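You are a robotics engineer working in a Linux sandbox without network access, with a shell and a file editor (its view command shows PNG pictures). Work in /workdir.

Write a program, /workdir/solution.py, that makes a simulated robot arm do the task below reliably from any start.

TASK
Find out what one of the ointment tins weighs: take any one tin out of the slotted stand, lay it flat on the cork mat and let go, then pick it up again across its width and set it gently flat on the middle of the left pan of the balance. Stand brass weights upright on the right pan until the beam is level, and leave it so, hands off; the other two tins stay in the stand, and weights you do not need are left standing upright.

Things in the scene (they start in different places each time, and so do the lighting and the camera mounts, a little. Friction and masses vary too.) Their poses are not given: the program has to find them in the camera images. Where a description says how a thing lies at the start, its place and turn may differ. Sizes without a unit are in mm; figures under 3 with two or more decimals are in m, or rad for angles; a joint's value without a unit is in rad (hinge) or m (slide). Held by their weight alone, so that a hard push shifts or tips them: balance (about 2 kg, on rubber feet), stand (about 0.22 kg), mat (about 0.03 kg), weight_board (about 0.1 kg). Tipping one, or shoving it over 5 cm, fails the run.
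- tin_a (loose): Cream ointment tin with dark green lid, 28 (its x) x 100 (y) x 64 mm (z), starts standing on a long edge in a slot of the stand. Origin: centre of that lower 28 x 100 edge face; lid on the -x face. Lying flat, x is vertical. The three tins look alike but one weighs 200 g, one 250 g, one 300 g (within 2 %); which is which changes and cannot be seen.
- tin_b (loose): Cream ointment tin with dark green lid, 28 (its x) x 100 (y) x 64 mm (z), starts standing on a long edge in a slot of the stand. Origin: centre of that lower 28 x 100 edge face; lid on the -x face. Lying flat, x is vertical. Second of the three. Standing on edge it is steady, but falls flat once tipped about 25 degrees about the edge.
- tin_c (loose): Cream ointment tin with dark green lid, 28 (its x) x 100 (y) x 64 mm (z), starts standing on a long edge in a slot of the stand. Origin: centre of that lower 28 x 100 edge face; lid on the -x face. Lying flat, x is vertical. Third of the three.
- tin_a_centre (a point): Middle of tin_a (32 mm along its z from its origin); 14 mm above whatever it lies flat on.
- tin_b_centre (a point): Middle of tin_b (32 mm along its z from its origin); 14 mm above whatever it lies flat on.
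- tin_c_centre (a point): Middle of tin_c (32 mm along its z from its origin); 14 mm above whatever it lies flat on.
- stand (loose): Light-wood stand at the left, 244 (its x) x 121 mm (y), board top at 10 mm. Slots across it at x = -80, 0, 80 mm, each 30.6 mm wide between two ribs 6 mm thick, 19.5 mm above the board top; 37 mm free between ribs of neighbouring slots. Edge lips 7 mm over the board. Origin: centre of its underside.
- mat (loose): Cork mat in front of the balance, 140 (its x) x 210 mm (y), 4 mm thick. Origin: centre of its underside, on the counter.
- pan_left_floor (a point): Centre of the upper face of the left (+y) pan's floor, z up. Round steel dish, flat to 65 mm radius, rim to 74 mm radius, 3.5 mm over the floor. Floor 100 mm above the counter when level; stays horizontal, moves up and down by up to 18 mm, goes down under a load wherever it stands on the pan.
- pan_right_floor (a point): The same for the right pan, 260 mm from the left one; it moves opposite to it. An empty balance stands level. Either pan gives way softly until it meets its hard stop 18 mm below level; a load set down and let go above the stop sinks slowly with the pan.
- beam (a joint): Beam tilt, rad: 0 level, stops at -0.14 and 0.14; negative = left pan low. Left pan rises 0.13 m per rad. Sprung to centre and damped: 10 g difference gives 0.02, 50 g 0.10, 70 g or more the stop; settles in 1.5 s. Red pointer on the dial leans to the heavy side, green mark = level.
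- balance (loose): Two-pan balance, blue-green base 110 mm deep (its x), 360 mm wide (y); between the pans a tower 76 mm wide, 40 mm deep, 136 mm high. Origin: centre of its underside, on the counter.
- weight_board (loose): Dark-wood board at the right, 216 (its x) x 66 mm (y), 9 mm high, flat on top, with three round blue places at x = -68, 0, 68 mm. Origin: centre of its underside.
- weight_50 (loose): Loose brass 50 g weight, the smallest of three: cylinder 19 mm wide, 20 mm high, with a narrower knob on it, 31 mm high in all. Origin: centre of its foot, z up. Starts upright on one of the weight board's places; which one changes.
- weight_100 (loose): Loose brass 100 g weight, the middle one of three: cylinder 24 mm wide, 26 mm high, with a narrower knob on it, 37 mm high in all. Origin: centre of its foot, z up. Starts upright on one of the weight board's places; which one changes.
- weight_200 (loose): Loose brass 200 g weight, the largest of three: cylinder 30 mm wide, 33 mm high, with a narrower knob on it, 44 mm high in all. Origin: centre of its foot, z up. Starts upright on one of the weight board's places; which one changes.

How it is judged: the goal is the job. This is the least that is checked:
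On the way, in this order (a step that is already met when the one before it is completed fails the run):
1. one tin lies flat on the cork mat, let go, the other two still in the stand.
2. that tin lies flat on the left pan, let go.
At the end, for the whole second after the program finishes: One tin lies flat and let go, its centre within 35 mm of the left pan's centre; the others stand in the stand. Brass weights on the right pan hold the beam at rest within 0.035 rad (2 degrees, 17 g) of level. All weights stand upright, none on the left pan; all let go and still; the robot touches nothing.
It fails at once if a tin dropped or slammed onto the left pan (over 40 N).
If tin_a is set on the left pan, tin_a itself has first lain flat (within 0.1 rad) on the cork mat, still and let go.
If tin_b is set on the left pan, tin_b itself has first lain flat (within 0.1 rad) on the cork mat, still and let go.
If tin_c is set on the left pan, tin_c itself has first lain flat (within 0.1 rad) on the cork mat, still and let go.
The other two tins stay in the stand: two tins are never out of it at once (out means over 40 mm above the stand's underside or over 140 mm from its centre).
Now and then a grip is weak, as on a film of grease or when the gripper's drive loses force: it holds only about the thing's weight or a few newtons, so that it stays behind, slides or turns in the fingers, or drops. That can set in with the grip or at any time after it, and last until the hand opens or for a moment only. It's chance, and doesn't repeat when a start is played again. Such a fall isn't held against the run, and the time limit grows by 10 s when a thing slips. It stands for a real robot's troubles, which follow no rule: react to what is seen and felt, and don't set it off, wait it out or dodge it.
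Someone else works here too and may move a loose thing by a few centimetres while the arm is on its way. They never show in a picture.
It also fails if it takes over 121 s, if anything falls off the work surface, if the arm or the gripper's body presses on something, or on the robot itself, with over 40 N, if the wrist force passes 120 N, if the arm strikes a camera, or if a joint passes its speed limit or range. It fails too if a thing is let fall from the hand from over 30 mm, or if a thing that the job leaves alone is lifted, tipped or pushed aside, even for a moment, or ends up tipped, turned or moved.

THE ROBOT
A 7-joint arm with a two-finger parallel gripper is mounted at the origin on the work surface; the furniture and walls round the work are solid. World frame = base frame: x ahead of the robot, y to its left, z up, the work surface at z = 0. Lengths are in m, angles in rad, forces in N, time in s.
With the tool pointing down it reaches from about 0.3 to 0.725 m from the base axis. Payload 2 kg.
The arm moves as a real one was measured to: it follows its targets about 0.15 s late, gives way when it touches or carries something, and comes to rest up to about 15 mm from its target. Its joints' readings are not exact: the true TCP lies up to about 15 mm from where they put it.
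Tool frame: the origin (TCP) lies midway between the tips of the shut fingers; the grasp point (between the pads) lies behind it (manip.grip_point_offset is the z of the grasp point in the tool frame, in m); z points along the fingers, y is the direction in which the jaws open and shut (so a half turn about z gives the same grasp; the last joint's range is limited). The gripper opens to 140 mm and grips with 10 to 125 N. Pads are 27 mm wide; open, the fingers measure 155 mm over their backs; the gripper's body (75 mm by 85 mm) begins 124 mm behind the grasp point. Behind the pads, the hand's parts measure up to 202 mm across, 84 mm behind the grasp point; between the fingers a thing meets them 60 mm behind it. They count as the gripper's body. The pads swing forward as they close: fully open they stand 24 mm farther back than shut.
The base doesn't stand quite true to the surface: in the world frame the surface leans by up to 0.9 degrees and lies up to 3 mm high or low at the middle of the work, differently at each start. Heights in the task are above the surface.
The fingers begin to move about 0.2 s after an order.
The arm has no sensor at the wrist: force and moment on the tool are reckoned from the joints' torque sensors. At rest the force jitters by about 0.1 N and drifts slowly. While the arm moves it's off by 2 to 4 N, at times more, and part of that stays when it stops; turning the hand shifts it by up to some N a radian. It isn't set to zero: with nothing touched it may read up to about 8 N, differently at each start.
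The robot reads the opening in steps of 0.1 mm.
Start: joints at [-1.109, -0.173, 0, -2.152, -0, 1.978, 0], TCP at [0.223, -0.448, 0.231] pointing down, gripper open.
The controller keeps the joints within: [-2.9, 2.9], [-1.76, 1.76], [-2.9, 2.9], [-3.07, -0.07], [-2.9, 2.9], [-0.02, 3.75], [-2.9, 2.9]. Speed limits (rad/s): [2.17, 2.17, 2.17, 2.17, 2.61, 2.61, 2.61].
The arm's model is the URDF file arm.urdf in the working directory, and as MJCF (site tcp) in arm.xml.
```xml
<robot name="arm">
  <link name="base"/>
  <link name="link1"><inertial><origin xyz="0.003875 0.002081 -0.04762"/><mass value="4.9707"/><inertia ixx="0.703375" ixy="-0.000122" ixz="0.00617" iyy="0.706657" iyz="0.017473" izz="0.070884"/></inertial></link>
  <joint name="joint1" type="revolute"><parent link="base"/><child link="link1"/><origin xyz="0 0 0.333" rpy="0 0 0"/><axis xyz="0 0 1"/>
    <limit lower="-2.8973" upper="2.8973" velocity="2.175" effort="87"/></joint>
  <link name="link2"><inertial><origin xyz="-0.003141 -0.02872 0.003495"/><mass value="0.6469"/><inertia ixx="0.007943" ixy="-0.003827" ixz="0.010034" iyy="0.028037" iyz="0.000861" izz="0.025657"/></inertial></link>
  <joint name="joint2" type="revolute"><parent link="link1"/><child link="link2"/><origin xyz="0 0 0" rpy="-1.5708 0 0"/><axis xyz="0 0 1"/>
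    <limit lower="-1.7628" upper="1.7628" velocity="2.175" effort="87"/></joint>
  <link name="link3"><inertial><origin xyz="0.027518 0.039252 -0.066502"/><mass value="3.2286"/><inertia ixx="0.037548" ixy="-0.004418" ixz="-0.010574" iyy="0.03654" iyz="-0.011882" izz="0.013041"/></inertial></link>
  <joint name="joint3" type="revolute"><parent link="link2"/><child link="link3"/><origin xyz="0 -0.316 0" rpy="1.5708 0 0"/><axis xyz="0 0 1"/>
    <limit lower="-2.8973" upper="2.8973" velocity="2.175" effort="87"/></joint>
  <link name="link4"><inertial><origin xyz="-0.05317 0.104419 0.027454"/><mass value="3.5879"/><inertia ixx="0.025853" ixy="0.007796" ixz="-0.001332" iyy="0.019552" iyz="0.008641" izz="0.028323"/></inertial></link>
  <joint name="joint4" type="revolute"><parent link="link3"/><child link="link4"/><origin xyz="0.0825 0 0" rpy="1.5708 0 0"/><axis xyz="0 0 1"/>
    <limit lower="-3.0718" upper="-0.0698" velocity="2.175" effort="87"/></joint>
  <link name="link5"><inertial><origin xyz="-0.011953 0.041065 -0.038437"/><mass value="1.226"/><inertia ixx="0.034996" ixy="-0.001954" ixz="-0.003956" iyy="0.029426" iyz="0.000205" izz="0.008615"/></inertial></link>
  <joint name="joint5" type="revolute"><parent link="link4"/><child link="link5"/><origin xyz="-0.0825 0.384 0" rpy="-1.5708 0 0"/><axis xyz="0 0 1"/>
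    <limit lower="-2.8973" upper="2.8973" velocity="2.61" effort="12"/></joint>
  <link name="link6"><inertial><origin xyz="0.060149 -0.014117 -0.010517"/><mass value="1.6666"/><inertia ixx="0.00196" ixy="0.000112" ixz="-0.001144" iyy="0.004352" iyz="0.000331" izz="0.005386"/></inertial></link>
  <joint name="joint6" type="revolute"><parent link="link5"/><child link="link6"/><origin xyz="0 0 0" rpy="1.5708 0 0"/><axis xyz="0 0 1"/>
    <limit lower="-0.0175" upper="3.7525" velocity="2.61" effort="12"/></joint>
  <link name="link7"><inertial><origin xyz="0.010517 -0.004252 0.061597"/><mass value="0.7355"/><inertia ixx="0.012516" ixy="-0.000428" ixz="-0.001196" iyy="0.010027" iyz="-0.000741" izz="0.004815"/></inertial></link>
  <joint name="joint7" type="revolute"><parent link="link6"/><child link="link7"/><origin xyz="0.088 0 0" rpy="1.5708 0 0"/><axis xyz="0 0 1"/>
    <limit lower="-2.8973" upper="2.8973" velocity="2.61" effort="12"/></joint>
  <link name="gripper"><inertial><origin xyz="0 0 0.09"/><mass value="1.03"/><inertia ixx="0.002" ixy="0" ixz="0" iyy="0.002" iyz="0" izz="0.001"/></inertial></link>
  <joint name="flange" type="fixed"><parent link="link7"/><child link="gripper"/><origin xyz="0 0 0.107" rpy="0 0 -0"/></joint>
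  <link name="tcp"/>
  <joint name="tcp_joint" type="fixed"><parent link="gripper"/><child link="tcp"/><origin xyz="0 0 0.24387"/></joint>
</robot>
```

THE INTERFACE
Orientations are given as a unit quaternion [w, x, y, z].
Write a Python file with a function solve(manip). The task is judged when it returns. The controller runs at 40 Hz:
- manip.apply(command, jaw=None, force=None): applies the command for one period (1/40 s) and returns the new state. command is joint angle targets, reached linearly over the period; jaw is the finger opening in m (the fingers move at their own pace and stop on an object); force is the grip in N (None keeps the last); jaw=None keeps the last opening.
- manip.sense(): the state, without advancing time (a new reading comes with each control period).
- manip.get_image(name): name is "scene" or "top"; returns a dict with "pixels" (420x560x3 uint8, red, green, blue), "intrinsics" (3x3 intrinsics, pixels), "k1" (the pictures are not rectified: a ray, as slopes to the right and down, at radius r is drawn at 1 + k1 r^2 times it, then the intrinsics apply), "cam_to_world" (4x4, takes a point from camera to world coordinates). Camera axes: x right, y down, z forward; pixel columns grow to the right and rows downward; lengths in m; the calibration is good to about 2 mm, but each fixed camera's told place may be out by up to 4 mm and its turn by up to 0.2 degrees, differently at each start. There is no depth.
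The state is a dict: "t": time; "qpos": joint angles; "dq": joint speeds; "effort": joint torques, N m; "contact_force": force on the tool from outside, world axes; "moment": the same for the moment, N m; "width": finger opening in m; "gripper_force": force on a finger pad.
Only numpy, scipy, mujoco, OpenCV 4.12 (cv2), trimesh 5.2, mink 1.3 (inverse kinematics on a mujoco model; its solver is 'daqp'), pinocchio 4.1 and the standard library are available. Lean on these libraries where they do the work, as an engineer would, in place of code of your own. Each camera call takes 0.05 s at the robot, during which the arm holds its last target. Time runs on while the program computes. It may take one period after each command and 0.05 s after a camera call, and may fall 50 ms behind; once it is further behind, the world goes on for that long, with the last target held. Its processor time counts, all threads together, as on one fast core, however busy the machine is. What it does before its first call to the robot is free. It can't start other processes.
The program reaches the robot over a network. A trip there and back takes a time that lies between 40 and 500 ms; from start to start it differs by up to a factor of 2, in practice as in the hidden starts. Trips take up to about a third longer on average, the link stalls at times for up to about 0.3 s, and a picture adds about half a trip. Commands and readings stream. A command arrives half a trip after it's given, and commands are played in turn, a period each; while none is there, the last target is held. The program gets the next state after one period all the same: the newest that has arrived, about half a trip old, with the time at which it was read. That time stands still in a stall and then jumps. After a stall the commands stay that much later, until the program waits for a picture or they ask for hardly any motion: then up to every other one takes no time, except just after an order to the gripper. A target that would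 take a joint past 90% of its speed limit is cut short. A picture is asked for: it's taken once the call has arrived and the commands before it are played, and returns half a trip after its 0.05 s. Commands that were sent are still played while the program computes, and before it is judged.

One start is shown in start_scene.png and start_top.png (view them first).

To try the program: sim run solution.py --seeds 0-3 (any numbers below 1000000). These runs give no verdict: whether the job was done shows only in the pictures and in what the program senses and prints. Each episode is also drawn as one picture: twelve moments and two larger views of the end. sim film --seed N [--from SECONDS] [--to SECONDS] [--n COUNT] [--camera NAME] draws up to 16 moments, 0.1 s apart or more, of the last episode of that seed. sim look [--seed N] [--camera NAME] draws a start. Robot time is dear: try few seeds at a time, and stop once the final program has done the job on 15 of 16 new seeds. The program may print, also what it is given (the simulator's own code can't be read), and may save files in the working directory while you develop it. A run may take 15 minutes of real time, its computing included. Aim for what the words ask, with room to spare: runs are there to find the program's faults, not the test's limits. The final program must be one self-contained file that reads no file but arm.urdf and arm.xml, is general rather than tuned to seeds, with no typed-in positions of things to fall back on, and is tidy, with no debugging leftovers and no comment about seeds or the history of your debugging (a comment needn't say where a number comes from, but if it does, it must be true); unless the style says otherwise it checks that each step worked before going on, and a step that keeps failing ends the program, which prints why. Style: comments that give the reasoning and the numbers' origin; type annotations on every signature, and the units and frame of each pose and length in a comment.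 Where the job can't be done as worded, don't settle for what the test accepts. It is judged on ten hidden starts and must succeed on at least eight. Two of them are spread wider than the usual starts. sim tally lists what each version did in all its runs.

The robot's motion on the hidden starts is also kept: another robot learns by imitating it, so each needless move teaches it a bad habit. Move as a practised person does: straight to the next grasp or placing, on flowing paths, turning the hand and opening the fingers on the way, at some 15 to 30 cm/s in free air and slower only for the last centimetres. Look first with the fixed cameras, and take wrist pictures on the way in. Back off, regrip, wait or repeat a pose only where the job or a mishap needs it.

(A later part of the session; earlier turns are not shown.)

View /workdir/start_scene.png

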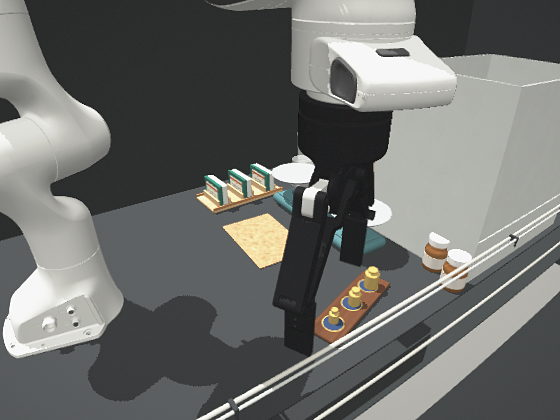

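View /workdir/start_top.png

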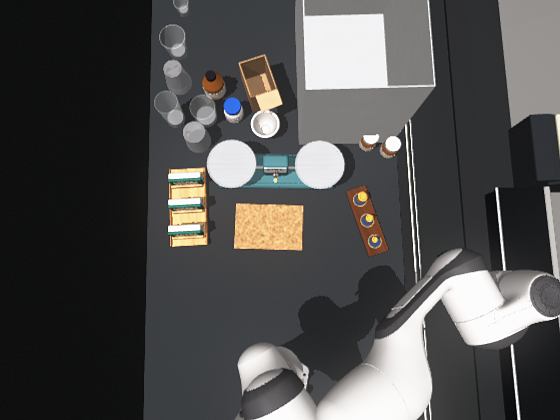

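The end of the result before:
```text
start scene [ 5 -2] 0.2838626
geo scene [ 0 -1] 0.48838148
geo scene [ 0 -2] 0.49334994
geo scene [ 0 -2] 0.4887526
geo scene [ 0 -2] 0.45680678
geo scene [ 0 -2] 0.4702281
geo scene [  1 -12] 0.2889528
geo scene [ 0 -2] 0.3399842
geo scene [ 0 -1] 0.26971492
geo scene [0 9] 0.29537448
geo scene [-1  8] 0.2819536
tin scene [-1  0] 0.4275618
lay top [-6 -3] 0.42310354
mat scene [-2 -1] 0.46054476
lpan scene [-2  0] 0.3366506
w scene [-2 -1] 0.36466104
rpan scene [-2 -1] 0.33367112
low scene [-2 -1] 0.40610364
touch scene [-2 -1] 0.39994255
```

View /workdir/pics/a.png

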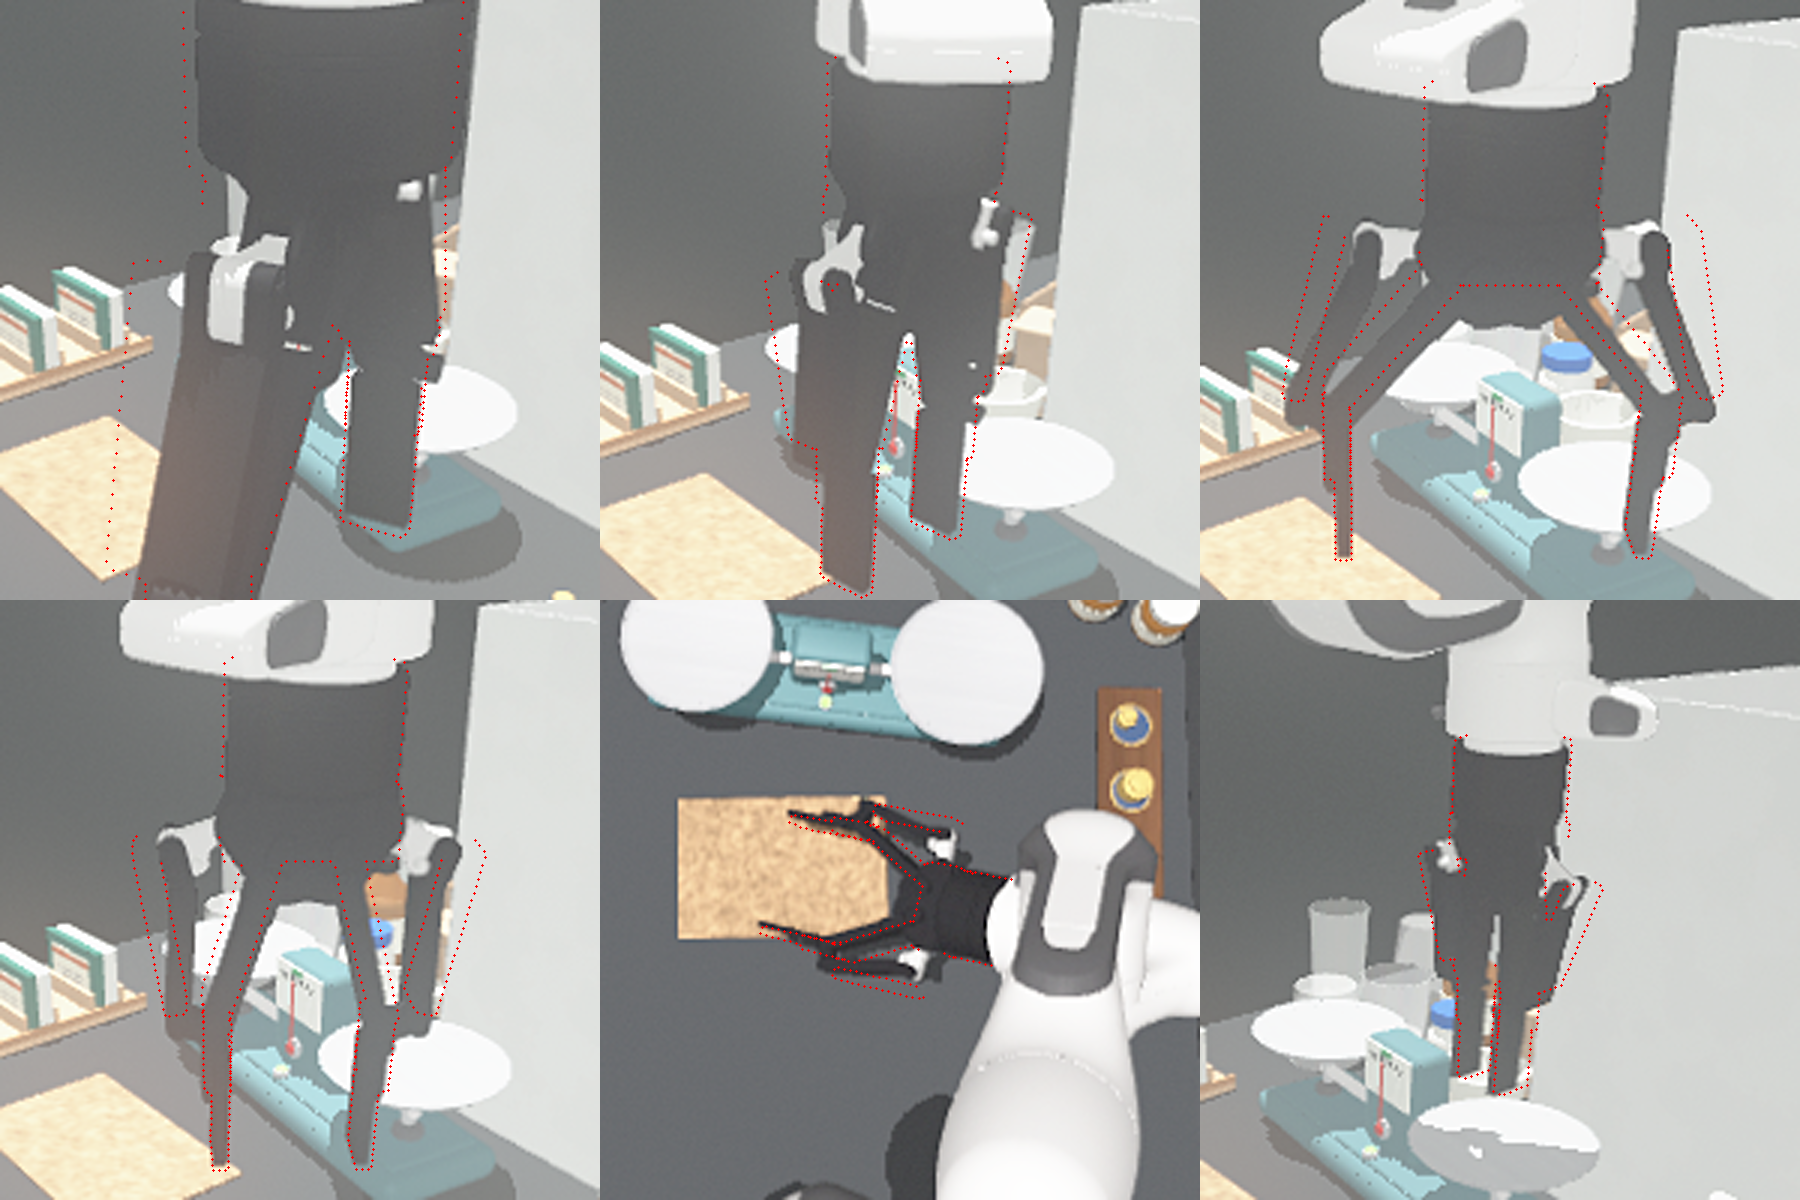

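```bash
cd /workdir/dev; cat > handfit2.py <<'E'
exec(open('handfit.py').read().split("if __name__")[0])
names='padW padT backT backLo backHi pz inW inT oy oz outW outT er ea bodyD bodyHi l7D l7Hi palmW palmT palmHi tip'.split()
D0=np.array([27,7.5,12,-80,-38,-176,35,11,30.6,-180,27,10,32,40,75,-195,88,-252,75,30,-150.,0])
def hand(w,D):
    padW,padT,backT,backLo,backHi,pz,inW,inT,oy,oz,outW,outT,er,ea,bodyD,bodyHi,l7D,l7Hi,palmW,palmT,palmHi,tip=D
    th=np.arcsin(np.sin(-2.8*DEG)+w/.2);r=100*(np.cos(2.8*DEG)-np.cos(th));a=100*np.array([np.sin(th),np.cos(th)]);h=w*500
    e=np.array([oy,oz])+er*np.array([np.sin(th+ea*DEG),np.cos(th+ea*DEG)])
    f=join(box((0,h+padT/2,tip-r-65/2),(padW,padT,65),DARK),box((0,h+backT/2,-r+(backLo+backHi)/2),(padW,backT,backHi-backLo),DARK),
      link((12.7,pz),a+(12.7,pz),inW,inT),link(e,a+(oy,oz),outW,outT),replace(link((oy,oz),e,14,20),paints=np.array([NONE])))
    return join(f,f.at(pose(rotation=turn(Z*np.pi))),disc(bodyD,-250,bodyHi,DARK),disc(l7D,-300,l7Hi,NONE),box((0,0,(bodyHi+palmHi)/2),(palmT,palmW,palmHi-bodyHi),DARK))
def load(f):
    log,pics=pickle.load(open(f,'rb'))
    return [(d['name'],View(k,d[k]),d['s_'+k]) for d in pics for k in('scene','top') if k in d and (k=='scene' and d['name'] not in('lay',) or k=='top' and d['name'] in('lay','tin'))]
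items=load(sorted(glob.glob('../data/p1*'))[0])
x=np.r_[np.zeros(22),D0];x0=x.copy();sd=np.r_[CALIBRATION_SPREAD,[4]*len(D0)];sd[22+16:22+18]=.01
for it,reach in enumerate([4,4,4,4,3,3,2,2,1.5,1,1,1]):
    A=[];G=[];W=[]
    for n,v,s in items:
        def mod(x): return v.camera(x[:22]),hand(s['width'],x[22:]).at(tool(s['qpos'],x[:22]))
        cam,sh=mod(x);rim=outline(v,cam,sh,None);g,w=edges(v,rim,reach)
        if it<3 and (n=='start' or v.name=='top'): w=w*0
        if it==3 and v.name=='top': print('top shift',np.array(np.unravel_index(Window(v,1.).scores(rim,14).argmax(),(29,29)))-14)
        J=np.array([((lambda cs:v.project(cs[0],rim.points(cs[1])))(mod(x+np.eye(len(x))[i]*sd[i]*1e-3))-rim.pixels)/(sd[i]*1e-3) for i in range(len(x))])
        A.append(np.einsum('pki,ki->kp',J,rim.normals));G.append(g);W.append(w)
    A,G,W=map(np.concatenate,(A,G,W));st=0*x
    for _ in range(3):
        t=W/(1+((G-A@st)/(.7*reach))**2)**2;st=np.linalg.solve(A.T*t@A+np.diag(sd**-2),(A.T*t)@G+(x0-x)/sd**2)
    x+=st
c=x[:22];D=x[22:];print(c*1000);print({k:round(float(v),1) for k,v in zip(names,D)});T=[]
for n,v,s in items:
    sh=hand(s['width'],D);t=tool(s['qpos'],c)
    f=fit([v],lambda y:(c,sh.at(nudged(t,y))),np.zeros(6),np.zeros(6),np.diag([.004]*3+[.01]*3)**2,None)
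    print(n,v.name,round(f.score,2),f.values*1000,(t[:3,3]-fk(s['qpos'])[0])*1000);T.append(draw(v,c,sh.at(t),3,half=100))
save('a',np.vstack([np.hstack([T[i] for i in r]) for r in((0,7,9),(10,13,12),(14,16,17))]))
E
python handfit2.py
```

View /workdir/pics/a.png

```text
top shift [-1  0]
top shift [-1  0]
[  2.     7.78   3.06  -4.13  19.55   1.48 -21.71   0.     0.     0.    -1.4   -0.04  -0.9   -0.12   1.77   0.59  -0.89   1.67  -1.68  -3.09  -0.85  -0.41]
{'padW': 26.5, 'padT': 7.3, 'backT': 7.4, 'backLo': -80.9, 'backHi': -30.9, 'pz': -171.4, 'inW': 24.8, 'inT': 11.7, 'oy': 30.2, 'oz': -177.7, 'outW': 24.2, 'outT': 11.6, 'er': 30.2, 'ea': 39.7, 'bodyD': 75.0, 'bodyHi': -199.7, 'l7D': 88.0, 'l7Hi': -252.0, 'palmW': 63.9, 'palmT': 35.2, 'palmHi': -146.9, 'tip': -0.6}
start scene 0.74 [ 0.9   0.62 -0.93  0.23 -4.35 -1.51] [ 6.28  5.46 -5.65]
geo scene 0.74 [-0.68 -0.63  0.23  1.06 -0.1   0.59] [ 3.36  7.11 -5.19]
geo scene 0.77 [-0.35 -0.21  0.13  1.24 -0.78  1.27] [ 3.36  7.11 -5.19]
geo scene 0.73 [ 0.07  0.24 -0.21  1.06 -0.34  1.46] [ 3.36  7.11 -5.19]
geo scene 0.69 [ 0.14  0.08 -0.14  1.11 -2.    2.67] [ 3.36  7.11 -5.19]
geo scene 0.62 [-0.55 -0.62  0.62  1.96 -2.31  1.17] [ 3.36  7.11 -5.19]
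geo scene 0.67 [ 0.48  0.38 -0.03 -1.96  0.85  3.76] [ 3.38  7.1  -5.19]
geo scene 0.74 [ 0.91  1.03 -0.51 -0.33 -0.21 -1.22] [ 3.38  7.1  -5.19]
geo scene 0.71 [ 0.81  1.07 -0.47  2.89 -2.82 -2.87] [ 3.38  7.1  -5.19]
geo scene 0.6 [-0.53 -0.94  0.38  0.98 -2.79 -2.94] [ 3.37  7.1  -5.19]
geo scene 0.61 [ 0.16  0.01 -0.49 -0.55 -0.93  0.76] [ 3.37  7.1  -5.19]
tin scene 0.52 [ 0.19 -0.74 -0.09 -0.73  2.35  0.99] [-5.21 -0.16 -6.28]
tin top 0.42 [-0.37  0.18  0.46  1.52  1.31  0.92] [-5.21 -0.17 -6.28]
lay top 0.52 [ 0.59 -0.24  0.74 -0.99 -3.16 -5.81] [ 2.05  3.98 -1.26]
mat scene 0.67 [-0.11  0.02  0.04  0.26  1.38 -3.31] [-4.35  4.95 -4.69]
lpan scene 0.6 [ 0.11  0.14 -0.42  2.97  4.4  -4.61] [-4.49  7.23 -6.37]
w scene 0.74 [-0.2   0.34 -0.84  0.37  1.55  5.66] [ 0.21  7.85 -6.06]
rpan scene 0.74 [ 0.07  0.04 -0.51  0.88 -0.39  3.88] [-0.73  8.52 -6.37]
low scene 0.65 [-0.05  0.17  0.15  0.44  0.57  0.06] [-4.77  4.15 -4.57]
touch scene 0.67 [ 0.01  0.02 -0.03  0.78  1.35 -0.39] [-4.93  3.84 -4.51]
```

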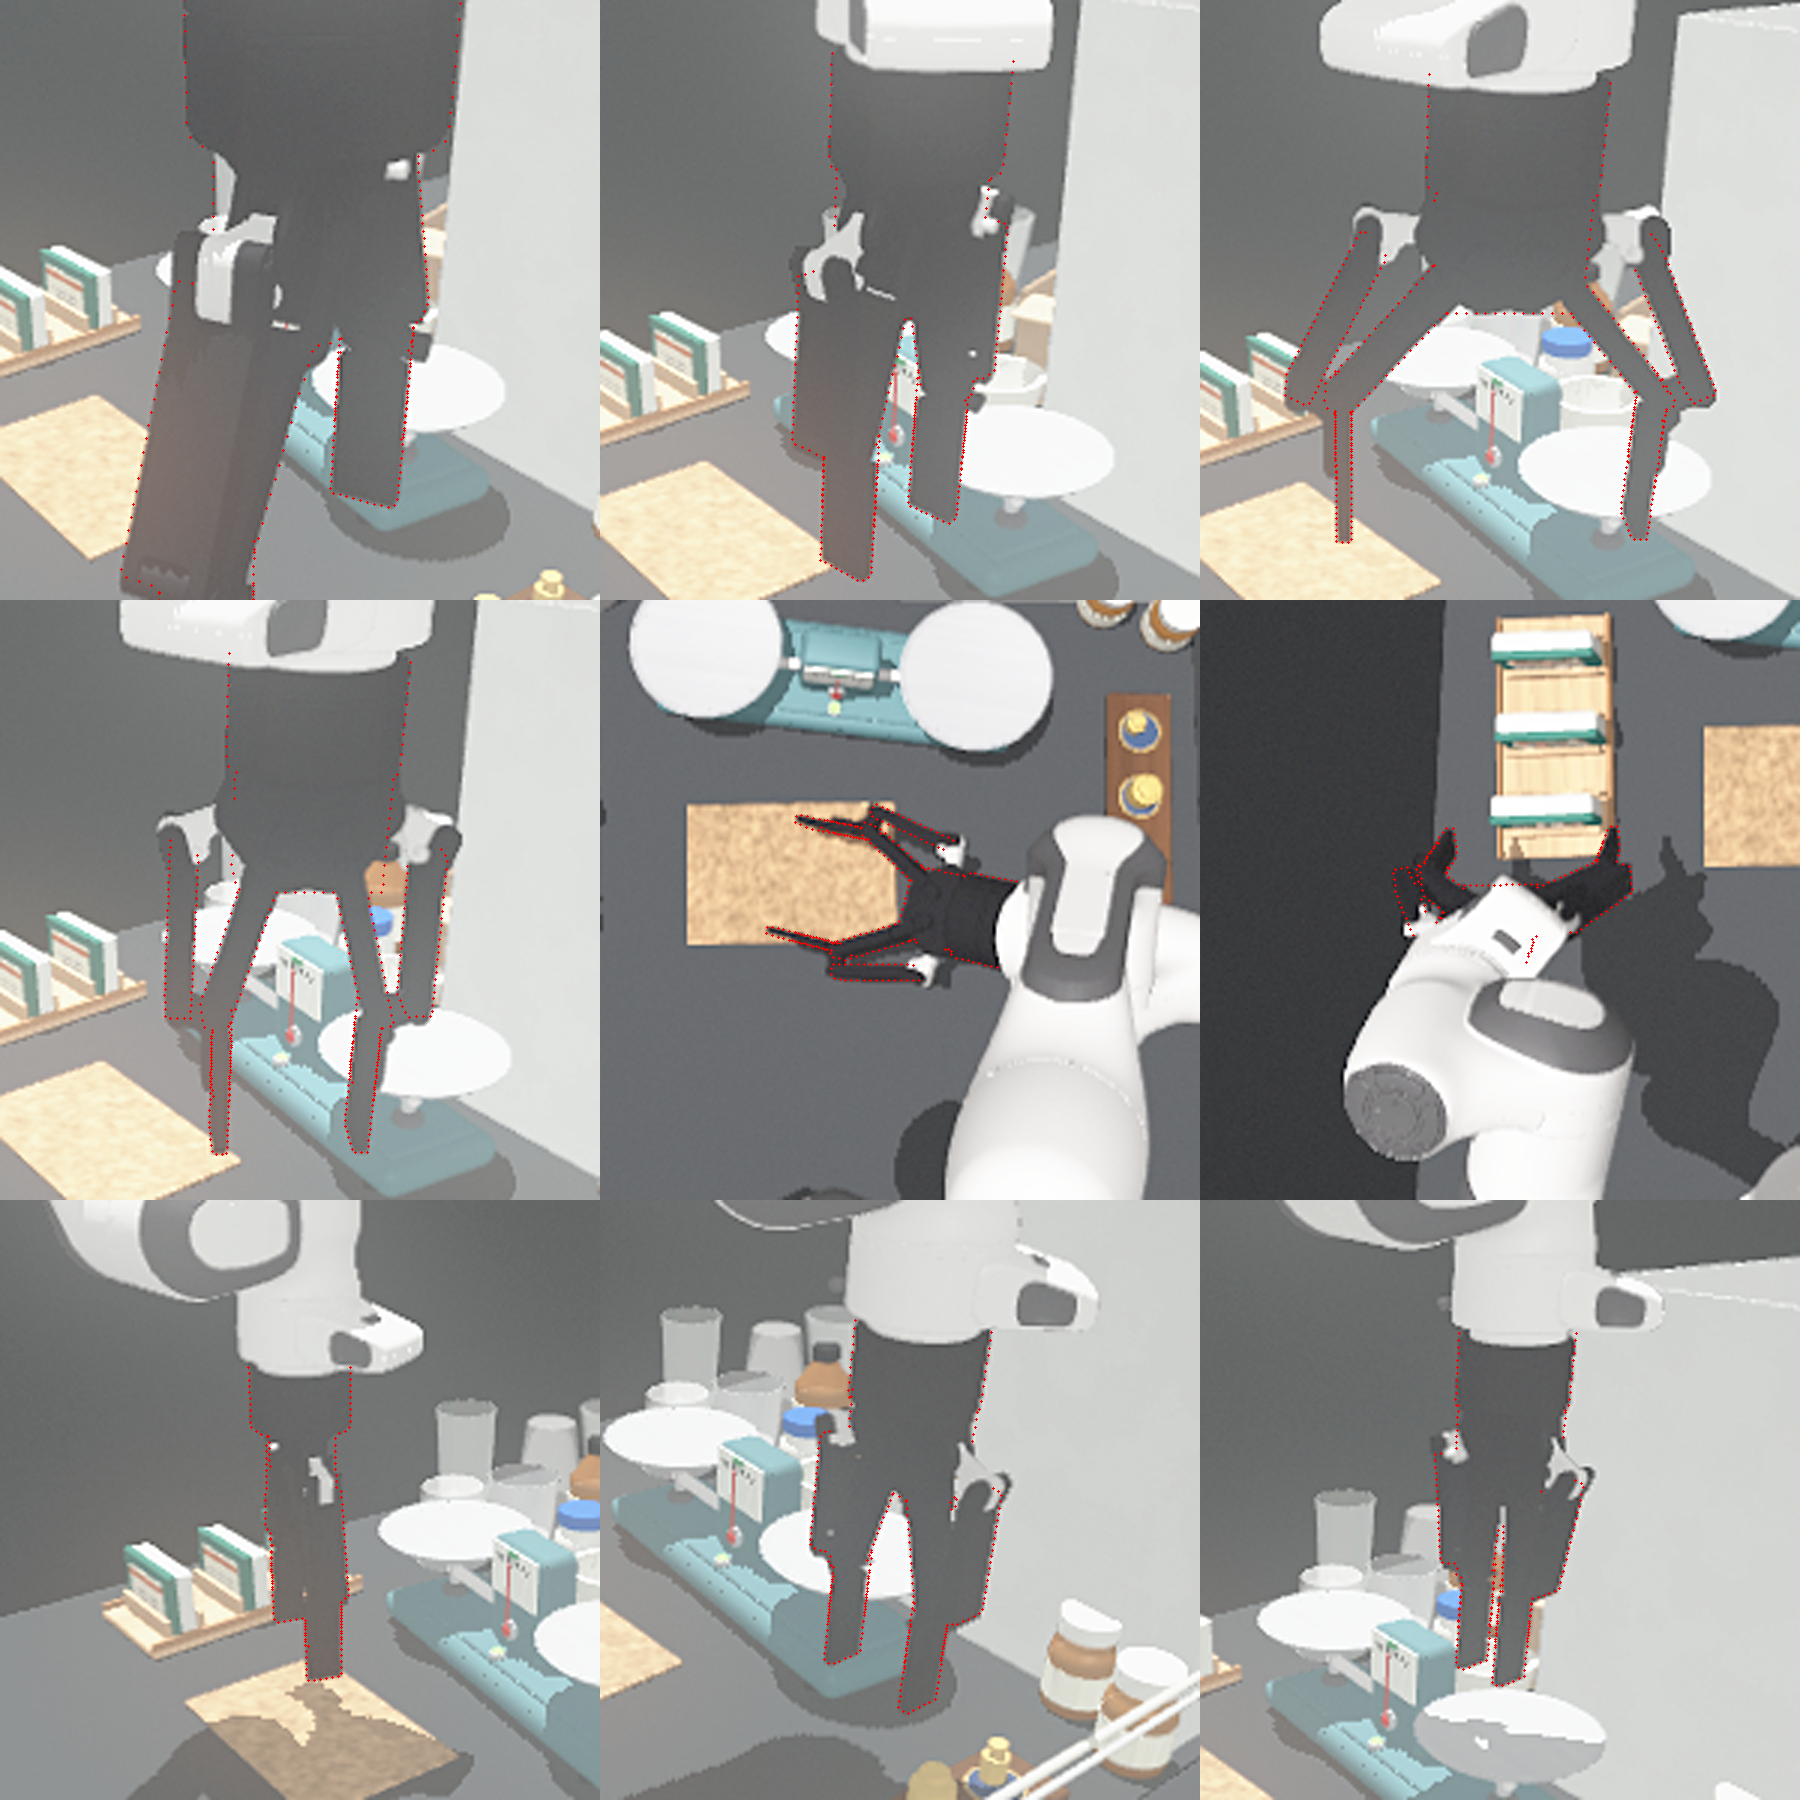

